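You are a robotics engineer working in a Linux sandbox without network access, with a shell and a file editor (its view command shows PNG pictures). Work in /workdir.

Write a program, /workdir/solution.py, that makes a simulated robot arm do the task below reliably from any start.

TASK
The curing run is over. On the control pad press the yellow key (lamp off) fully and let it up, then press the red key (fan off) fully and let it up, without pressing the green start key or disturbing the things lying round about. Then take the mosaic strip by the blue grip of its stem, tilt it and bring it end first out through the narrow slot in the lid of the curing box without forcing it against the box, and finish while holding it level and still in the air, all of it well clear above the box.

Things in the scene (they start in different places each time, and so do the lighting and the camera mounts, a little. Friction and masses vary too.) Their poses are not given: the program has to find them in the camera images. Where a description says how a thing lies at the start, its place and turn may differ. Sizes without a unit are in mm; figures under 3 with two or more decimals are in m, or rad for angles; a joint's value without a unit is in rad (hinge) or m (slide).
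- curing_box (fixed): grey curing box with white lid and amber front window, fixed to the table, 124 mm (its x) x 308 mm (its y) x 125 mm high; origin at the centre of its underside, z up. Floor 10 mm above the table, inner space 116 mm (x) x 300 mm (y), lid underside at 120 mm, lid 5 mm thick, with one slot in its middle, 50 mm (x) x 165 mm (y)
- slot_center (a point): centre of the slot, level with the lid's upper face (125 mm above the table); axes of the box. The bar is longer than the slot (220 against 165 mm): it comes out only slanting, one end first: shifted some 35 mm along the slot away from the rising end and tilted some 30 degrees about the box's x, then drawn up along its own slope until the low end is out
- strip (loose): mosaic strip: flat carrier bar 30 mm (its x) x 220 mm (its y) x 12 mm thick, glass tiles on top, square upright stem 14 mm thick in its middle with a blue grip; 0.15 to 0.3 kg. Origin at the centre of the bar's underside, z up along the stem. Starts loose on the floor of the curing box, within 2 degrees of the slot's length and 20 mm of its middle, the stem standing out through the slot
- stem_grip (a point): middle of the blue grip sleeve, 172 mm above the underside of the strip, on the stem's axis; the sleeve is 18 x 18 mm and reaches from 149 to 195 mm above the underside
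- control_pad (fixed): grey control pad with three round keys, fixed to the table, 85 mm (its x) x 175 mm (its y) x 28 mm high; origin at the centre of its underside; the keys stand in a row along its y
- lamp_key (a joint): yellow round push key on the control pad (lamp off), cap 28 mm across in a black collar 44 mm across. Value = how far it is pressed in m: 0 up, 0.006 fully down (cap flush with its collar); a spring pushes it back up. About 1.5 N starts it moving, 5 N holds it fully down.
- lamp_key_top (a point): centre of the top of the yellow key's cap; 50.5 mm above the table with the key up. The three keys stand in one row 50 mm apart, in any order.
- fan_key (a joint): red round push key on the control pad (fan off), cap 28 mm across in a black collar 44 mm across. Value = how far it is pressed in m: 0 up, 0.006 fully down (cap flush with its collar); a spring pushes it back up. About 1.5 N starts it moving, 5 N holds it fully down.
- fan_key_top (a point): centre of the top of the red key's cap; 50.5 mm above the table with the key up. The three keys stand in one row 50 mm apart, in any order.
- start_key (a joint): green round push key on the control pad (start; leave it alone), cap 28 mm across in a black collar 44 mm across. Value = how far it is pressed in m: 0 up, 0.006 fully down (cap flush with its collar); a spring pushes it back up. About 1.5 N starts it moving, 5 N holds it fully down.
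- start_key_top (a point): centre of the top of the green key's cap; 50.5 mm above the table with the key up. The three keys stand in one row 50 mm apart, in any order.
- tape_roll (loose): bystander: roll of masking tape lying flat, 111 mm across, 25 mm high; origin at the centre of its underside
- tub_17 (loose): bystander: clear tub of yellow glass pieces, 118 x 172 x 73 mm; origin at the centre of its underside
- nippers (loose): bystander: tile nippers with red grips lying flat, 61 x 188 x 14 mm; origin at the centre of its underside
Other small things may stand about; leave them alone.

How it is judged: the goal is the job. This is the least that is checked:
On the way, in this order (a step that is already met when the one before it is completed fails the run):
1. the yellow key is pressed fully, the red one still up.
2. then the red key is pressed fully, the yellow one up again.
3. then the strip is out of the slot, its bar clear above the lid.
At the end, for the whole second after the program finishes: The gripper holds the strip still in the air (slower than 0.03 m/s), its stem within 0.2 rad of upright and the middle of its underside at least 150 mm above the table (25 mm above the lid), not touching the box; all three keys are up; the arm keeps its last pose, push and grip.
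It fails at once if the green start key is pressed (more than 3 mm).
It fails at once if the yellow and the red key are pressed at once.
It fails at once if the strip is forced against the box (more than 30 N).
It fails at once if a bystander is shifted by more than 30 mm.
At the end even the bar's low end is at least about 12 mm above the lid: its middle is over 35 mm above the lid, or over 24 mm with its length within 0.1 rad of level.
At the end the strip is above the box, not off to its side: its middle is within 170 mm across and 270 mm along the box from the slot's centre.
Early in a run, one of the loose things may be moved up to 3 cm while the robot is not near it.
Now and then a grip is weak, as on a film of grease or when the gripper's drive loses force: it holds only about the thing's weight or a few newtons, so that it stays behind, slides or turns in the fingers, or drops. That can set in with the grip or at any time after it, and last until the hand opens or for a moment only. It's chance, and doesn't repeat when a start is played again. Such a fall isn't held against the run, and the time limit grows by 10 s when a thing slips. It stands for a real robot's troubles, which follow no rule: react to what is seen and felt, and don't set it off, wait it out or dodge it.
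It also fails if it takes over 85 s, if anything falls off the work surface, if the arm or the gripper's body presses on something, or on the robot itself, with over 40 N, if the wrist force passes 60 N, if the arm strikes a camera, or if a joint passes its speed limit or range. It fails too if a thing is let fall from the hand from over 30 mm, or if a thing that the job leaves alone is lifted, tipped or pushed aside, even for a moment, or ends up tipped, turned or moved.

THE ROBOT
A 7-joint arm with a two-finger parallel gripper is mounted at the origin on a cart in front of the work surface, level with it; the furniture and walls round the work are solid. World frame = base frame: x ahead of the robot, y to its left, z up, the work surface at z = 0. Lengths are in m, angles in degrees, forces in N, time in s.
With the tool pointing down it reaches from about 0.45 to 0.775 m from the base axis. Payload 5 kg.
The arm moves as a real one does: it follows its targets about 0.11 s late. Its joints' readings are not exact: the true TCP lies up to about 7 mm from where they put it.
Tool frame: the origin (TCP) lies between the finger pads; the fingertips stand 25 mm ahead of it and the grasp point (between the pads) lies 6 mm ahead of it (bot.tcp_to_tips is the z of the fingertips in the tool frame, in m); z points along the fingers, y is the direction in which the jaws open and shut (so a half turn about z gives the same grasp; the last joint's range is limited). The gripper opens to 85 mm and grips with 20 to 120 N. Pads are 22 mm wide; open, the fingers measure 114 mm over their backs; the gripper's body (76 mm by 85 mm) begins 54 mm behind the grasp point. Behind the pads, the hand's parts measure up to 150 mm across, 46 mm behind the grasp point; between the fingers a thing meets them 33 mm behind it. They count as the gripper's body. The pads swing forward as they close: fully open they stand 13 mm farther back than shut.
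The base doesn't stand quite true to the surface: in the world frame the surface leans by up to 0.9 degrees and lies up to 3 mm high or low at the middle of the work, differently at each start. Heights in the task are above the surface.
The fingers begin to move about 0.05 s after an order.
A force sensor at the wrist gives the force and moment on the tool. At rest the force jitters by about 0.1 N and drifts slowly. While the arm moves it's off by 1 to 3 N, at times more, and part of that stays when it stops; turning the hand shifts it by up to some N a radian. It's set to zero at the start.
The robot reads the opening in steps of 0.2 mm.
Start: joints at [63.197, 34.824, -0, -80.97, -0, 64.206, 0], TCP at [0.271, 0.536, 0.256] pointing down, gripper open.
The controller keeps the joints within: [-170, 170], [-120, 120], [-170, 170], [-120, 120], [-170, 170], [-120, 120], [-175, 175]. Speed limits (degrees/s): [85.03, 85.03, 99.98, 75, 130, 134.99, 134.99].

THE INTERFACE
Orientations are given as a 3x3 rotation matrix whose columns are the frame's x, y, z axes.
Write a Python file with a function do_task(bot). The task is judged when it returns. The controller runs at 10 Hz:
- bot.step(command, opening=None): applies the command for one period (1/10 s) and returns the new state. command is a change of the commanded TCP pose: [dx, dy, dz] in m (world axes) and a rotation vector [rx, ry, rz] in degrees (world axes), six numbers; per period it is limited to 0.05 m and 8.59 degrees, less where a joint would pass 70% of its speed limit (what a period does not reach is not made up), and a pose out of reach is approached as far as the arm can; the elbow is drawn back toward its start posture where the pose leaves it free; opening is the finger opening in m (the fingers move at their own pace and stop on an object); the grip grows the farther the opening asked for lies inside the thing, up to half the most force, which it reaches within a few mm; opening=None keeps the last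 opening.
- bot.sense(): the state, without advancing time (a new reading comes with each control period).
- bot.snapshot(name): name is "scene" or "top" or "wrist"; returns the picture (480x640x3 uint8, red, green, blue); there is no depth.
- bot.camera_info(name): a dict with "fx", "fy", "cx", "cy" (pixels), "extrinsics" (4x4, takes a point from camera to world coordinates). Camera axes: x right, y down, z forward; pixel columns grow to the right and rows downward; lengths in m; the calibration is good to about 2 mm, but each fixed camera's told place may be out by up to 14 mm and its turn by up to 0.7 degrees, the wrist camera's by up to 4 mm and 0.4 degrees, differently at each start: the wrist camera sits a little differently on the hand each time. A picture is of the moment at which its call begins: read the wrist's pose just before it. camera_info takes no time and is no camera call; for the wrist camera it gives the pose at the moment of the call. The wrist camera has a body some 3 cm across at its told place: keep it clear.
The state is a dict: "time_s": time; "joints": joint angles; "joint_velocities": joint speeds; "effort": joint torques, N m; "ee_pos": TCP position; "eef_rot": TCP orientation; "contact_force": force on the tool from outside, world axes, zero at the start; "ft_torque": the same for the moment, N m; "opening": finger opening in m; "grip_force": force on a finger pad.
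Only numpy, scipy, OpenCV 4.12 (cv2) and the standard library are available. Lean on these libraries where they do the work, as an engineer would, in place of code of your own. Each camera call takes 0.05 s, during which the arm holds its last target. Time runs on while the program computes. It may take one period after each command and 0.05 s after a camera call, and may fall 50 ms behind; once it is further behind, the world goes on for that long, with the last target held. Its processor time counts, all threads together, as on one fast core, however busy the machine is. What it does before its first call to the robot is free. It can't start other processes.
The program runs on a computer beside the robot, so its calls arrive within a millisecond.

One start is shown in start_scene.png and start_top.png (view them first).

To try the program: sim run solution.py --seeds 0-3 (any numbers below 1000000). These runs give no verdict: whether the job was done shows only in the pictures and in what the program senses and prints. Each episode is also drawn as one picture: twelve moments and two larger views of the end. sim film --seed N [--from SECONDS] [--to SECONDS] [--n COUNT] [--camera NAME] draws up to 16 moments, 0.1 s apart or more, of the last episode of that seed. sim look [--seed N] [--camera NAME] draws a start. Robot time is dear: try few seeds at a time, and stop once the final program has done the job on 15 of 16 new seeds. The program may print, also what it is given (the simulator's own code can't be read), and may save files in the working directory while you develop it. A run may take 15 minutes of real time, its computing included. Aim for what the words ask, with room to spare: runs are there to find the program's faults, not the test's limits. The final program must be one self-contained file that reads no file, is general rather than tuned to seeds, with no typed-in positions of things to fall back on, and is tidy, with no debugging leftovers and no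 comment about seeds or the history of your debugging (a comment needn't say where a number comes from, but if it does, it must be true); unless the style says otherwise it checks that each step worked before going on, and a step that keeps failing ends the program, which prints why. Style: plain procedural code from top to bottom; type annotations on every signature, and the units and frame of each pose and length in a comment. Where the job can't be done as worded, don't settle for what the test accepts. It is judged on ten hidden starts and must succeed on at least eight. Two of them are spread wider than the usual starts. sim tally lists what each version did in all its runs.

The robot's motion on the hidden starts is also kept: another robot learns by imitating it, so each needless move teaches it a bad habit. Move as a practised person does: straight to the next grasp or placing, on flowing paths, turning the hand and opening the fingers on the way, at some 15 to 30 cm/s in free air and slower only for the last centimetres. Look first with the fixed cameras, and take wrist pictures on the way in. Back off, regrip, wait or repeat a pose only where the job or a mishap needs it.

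View /workdir/start_scene.png

View /workdir/start_top.png

```bash
cd /workdir; ls -la; sim --help; sim run --help; sim look --help; sim film --help; nproc; python3 -c "import cv2,scipy;print(cv2.__version__,scipy.__version__)"
```

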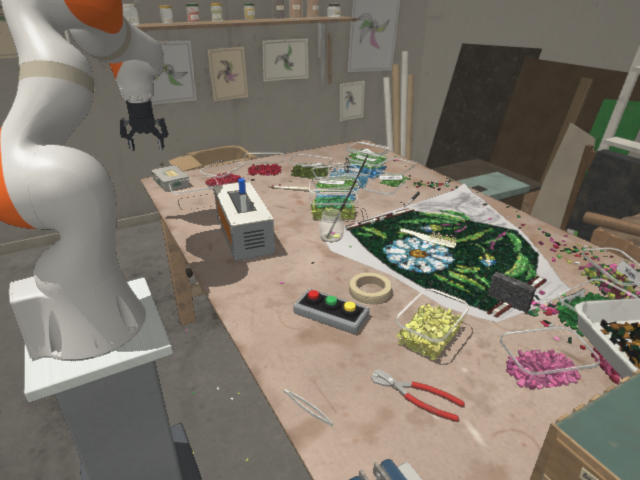

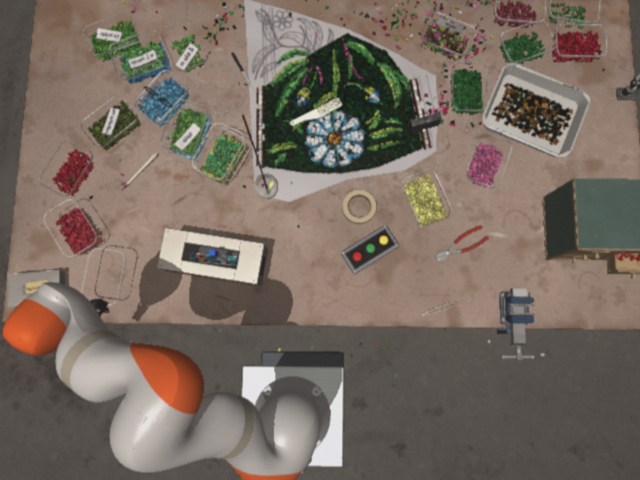

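```text
total 844
drwxr-xr-x  3 agent agent   4096 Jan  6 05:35 .
drwxr-xr-x 23 root  root    4096 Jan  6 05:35 ..
drwxr-xr-x  2 agent agent   4096 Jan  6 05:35 pics
-rw-r--r--  1 agent agent 421534 Jan  1  1970 start_scene.png
-rw-r--r--  1 agent agent 429212 Jan  1  1970 start_top.png
usage: sim [-h] {run,look,film,tally} ...

positional arguments:
  {run,look,film,tally}

options:
  -h, --help            show this help message and exit
usage: sim run [-h] [--seeds SEEDS] [--film] program

positional arguments:
  program

options:
  -h, --help     show this help message and exit
  --seeds SEEDS
  --film
usage: sim look [-h] [--seed SEED] [--camera CAMERA]

options:
  -h, --help       show this help message and exit
  --seed SEED
  --camera CAMERA
usage: sim film [-h] [--seed SEED] [--from START] [--to STOP] [--n N]
                [--camera CAMERA]

options:
  -h, --help       show this help message and exit
  --seed SEED
  --from START
  --to STOP
  --n N
  --camera CAMERA
4
4.12.0 1.16.1
```

```bash
cd /workdir; for s in 0 1 2 3 4 5; do sim look --seed $s --camera top; done; sim look --seed 0 --camera wrist; sim look --seed 0; ls pics
cat > probe.py <<'E'
import numpy as np, cv2, pickle
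def do_task(bot):
    np.set_printoptions(precision=4,suppress=True)
    s=bot.sense(); print(s, bot.tcp_to_tips, [a for a in dir(bot) if not a.startswith('_')])
    for n in ("scene","top","wrist"):
        print(n,bot.camera_info(n))
E
sim run probe.py --seeds 0
```

```text
picture: /workdir/pics/look_1.png
picture: /workdir/pics/look_2.png
picture: /workdir/pics/look_3.png
picture: /workdir/pics/look_4.png
picture: /workdir/pics/look_5.png
picture: /workdir/pics/look_6.png
picture: /workdir/pics/look_7.png
picture: /workdir/pics/look_8.png
look_1.png
look_2.png
look_3.png
look_4.png
look_5.png
look_6.png
look_7.png
look_8.png
seed 0: ran (1.3 s)
  peaks (forces smoothed over 0.04 s; joint_speed as a share of its limit): {'wrist_N': 0.03, 'joint_speed': 0.0}
  printed:
    {'time_s': 0.0, 'joints': array([ 63.1971,  34.8243,   0.0002, -80.9703,  -0.    ,  64.2054,
             0.0002]), 'joint_velocities': array([-0.0633, -0.0279, -0.0449,  0.002 ,  0.0135,  0.0915,  0.0053]), 'effort': array([ -0.2599, -58.3597,  -0.6129,  23.7027,  -0.6519,   0.0527,
             0.0112]), 'ee_pos': array([0.2705, 0.5355, 0.2563]), 'eef_rot': array([[ 0.4509,  0.8926, -0.    ],
           [ 0.8926, -0.4509, -0.    ],
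           [-0.    , -0.    , -1.    ]]), 'contact_force': array([0., 0., 0.]), 'ft_torque': array([-0.0028, -0.0018, -0.0043]), 'grip_force': 0.0, 'opening': 0.08547} 0.025 ['IKError', 'camera_info', 'sense', 'snapshot', 'step', 'tcp_to_tips']
    scene {'fx': 456.95149964470306, 'fy': 456.95149964470306, 'cx': 311.3405976917442, 'cy': 240.38981789061214, 'extrinsics': array([[ 0.8743, -0.2691,  0.404 ,  0.0596],
           [-0.4839, -0.4179,  0.7689, -1.0328],
           [-0.0381, -0.8677, -0.4956,  0.7211],
           [ 0.    ,  0.    ,  0.    ,  1.    ]])}
    top {'fx': 556.9814493731805, 'fy': 556.9814493731805, 'cx': 330.6187453957793, 'cy': 237.82310219188994, 'extrinsics': array([[-0.0031, -0.9878,  0.1557,  0.2973],
           [-1.    ,  0.0041,  0.0066, -0.1072],
           [-0.0071, -0.1556, -0.9878,  1.818 ],
           [ 0.    ,  0.    ,  0.    ,  1.    ]])}
    wrist {'fx': 333.3036727724247, 'fy': 333.3036727724247, 'cx': 317.6278486438892, 'cy': 237.334940871152, 'extrinsics': array([[ 0.8924, -0.4339, -0.1239,  0.2938],
           [-0.4512, -0.858 , -0.2454,  0.6023],
           [ 0.0002,  0.2749, -0.9615,  0.3739],
           [ 0.    ,  0.    ,  0.    ,  1.    ]])}
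1 run
```

```bash
cd /workdir/pics; python3 -c "
import cv2,numpy as np
im=[cv2.imread(f'look_{i}.png') for i in range(1,9)]
print([i.shape for i in im])
cv2.imwrite('m.png',np.vstack([np.hstack(im[0:2]),np.hstack(im[2:4]),np.hstack(im[4:6])]))
"
```

View /workdir/pics/m.png

View /workdir/pics/look_7.png

View /workdir/pics/look_8.png

```text
[(480, 640, 3), (480, 640, 3), (480, 640, 3), (480, 640, 3), (480, 640, 3), (480, 640, 3), (480, 640, 3), (480, 640, 3)]
```

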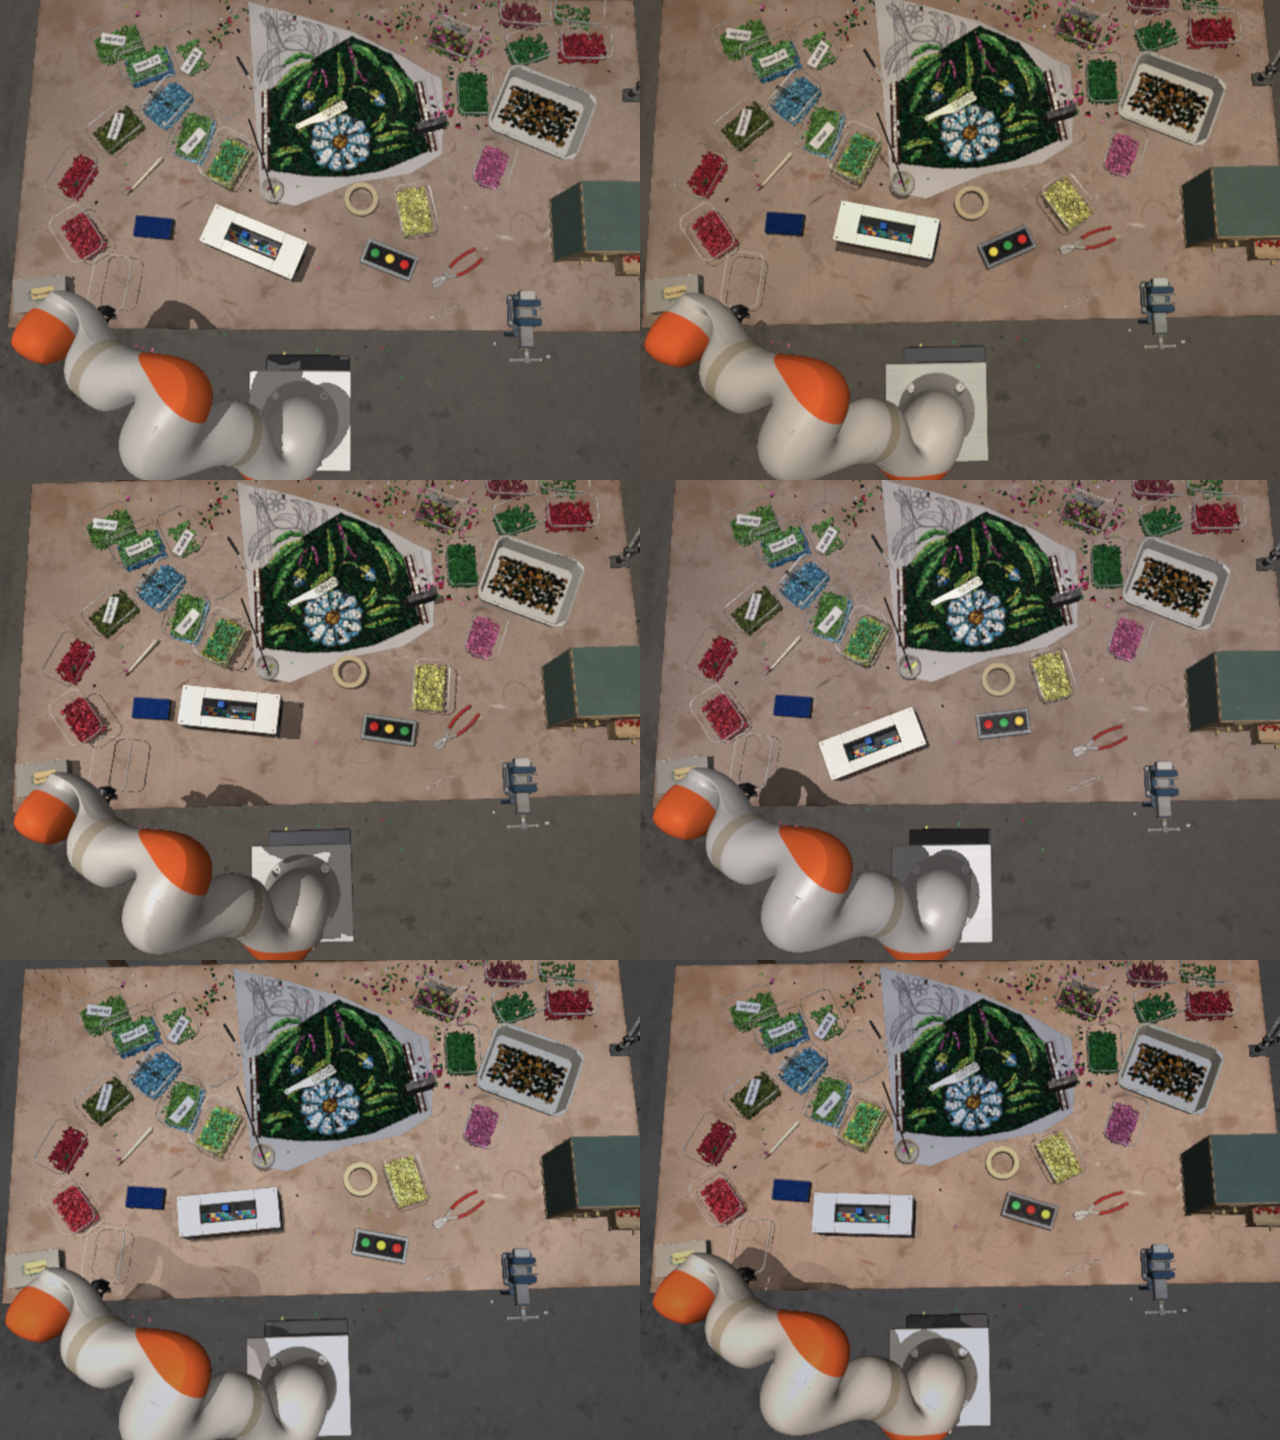

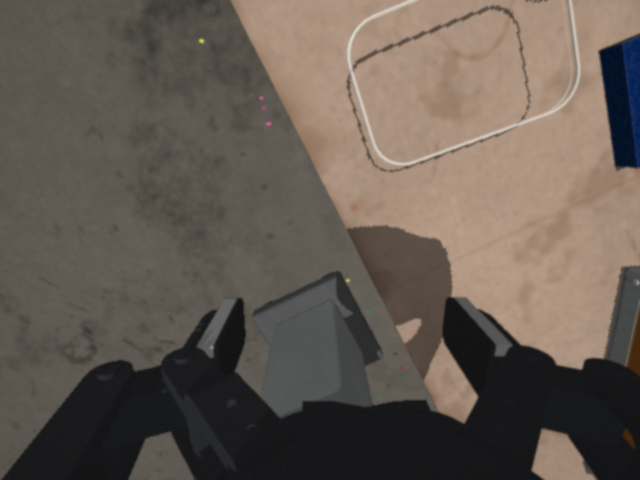

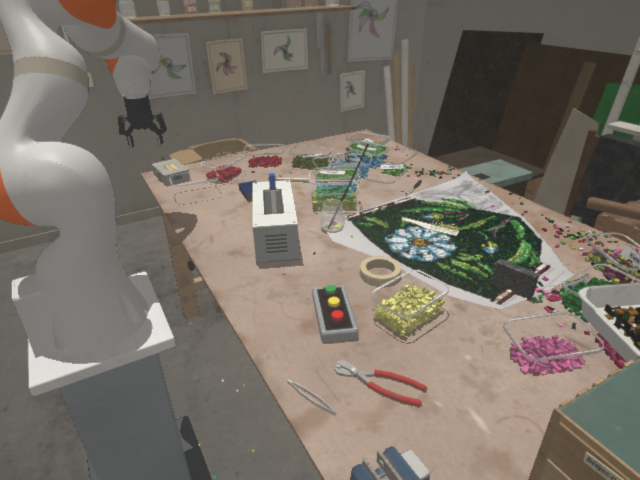

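```bash
cd /workdir; mkdir -p dev; cat > dev/geom.py <<'E'
import numpy as np
from scipy.optimize import minimize
from scipy.interpolate import BSpline
def rect(a,b,c,d,n=40):
    t=np.linspace(0,1,n)[:,None];P=np.array([[a,c],[b,c],[b,d],[a,d],[a,c]],float)
    return np.vstack([P[i]+t*(P[i+1]-P[i]) for i in range(4)])
def sd(p,a,b,c,d):
    q=np.abs(p-[(a+b)/2,(c+d)/2])-[(b-a)/2,(d-c)/2]
    return np.linalg.norm(np.maximum(q,0),axis=-1)+np.minimum(q.max(-1),0)
parts=[(-110,110,0,15),(-7,7,0,195)]
corn=np.array([[-110,0],[110,0],[110,15],[-110,15]],float)
edges=np.array([[-82.5,120],[-82.5,125],[82.5,120],[82.5,125]])
def clear(y,z,th):
    c,s=np.cos(np.radians(th)),np.sin(np.radians(th));R=np.array([[c,-s],[s,c]])
    P=corn@R.T+[y,z]; E=(edges-[y,z])@R
    return dict(floor=P[:,1].min()-10,wall=min(sd(P,150,154,0,125).min(),sd(P,-154,-150,0,125).min()),
      lid=min(sd(P,82.5,154,120,125).min(),sd(P,-154,-82.5,120,125).min(),sd(E,*parts[0]).min()),stem=sd(E,*parts[1]).min())
if __name__=="__main__":
  def run(W):
    W=np.array(W,float);k=3;n=len(W)
    sp=BSpline(np.r_[[0]*k,np.linspace(0,1,n-k+1),[1]*k],W,k)
    for u in np.linspace(0,1,31):
        p=sp(u);th=np.radians(p[2]);print(p.round(0),'grip',np.round([p[0]-172*np.sin(th),p[1]+172*np.cos(th)]),{k:round(v) for k,v in clear(*p).items()})
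  run([[0,10,0],[0,28,0],[-18,58,14],[-33,76,26],[-33,88,26],[-20,118,26],[25,150,25],[40,175,15],[10,185,0]])
E
python3 dev/geom.py
for s in $(seq 6 29); do sim look --seed $s --camera top >/dev/null; done; ls pics | wc -l
```

```text
[ 0. 10.  0.] grip [  0. 182.] {'floor': 0, 'wall': 40, 'lid': 95, 'stem': 76}
[-1. 20.  1.] grip [ -3. 192.] {'floor': 9, 'wall': 39, 'lid': 83, 'stem': 73}
[-4. 30.  3.] grip [-12. 202.] {'floor': 15, 'wall': 36, 'lid': 70, 'stem': 67}
[-7. 39.  6.] grip [-24. 210.] {'floor': 18, 'wall': 32, 'lid': 55, 'stem': 59}
[-12.  47.   9.] grip [-39. 217.] {'floor': 19, 'wall': 27, 'lid': 41, 'stem': 51}
[-16.  54.  12.] grip [-53. 221.] {'floor': 20, 'wall': 23, 'lid': 28, 'stem': 42}
[-20.  59.  16.] grip [-66. 225.] {'floor': 20, 'wall': 20, 'lid': 17, 'stem': 36}
[-23.  64.  18.] grip [-78. 227.] {'floor': 20, 'wall': 17, 'lid': 9, 'stem': 30}
[-26.  68.  21.] grip [-87. 229.] {'floor': 19, 'wall': 15, 'lid': 10, 'stem': 26}
[-29.  72.  23.] grip [-95. 231.] {'floor': 20, 'wall': 14, 'lid': 11, 'stem': 22}
[-30.  75.  24.] grip [-100.  232.] {'floor': 20, 'wall': 13, 'lid': 13, 'stem': 20}
[-32.  78.  25.] grip [-104.  234.] {'floor': 21, 'wall': 12, 'lid': 14, 'stem': 19}
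[-32.  81.  26.] grip [-107.  236.] {'floor': 23, 'wall': 12, 'lid': 16, 'stem': 19}
[-32.  84.  26.] grip [-107.  239.] {'floor': 26, 'wall': 12, 'lid': 17, 'stem': 20}
[-32.  87.  26.] grip [-107.  242.] {'floor': 29, 'wall': 13, 'lid': 19, 'stem': 22}
[-31.  91.  26.] grip [-106.  246.] {'floor': 33, 'wall': 14, 'lid': 20, 'stem': 25}
[-29.  96.  26.] grip [-105.  250.] {'floor': 37, 'wall': 15, 'lid': 23, 'stem': 28}
[-27. 101.  26.] grip [-102.  255.] {'floor': 42, 'wall': 18, 'lid': 26, 'stem': 32}
[-24. 106.  26.] grip [-99. 261.] {'floor': 48, 'wall': 21, 'lid': 23, 'stem': 37}
[-20. 112.  26.] grip [-95. 267.] {'floor': 54, 'wall': 25, 'lid': 19, 'stem': 44}
[-15. 118.  26.] grip [-90. 273.] {'floor': 60, 'wall': 30, 'lid': 16, 'stem': 51}
[ -8. 125.  26.] grip [-83. 280.] {'floor': 67, 'wall': 36, 'lid': 13, 'stem': 60}
[ -1. 131.  25.] grip [-75. 286.] {'floor': 74, 'wall': 43, 'lid': 10, 'stem': 69}
[  7. 137.  25.] grip [-66. 293.] {'floor': 81, 'wall': 50, 'lid': 7, 'stem': 71}
[ 14. 144.  24.] grip [-56. 301.] {'floor': 89, 'wall': 58, 'lid': 2, 'stem': 66}
[ 21. 151.  23.] grip [-45. 310.] {'floor': 99, 'wall': 64, 'lid': -2, 'stem': 62}
[ 27. 158.  21.] grip [-34. 319.] {'floor': 109, 'wall': 70, 'lid': 4, 'stem': 60}
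[ 31. 165.  18.] grip [-22. 329.] {'floor': 121, 'wall': 74, 'lid': 11, 'stem': 62}
[ 30. 172.  14.] grip [-11. 339.] {'floor': 136, 'wall': 74, 'lid': 22, 'stem': 67}
[ 24. 179.   8.] grip [  0. 349.] {'floor': 154, 'wall': 71, 'lid': 39, 'stem': 75}
[ 10. 185.   0.] grip [ 10. 357.] {'floor': 175, 'wall': 67, 'lid': 60, 'stem': 89}
33
```

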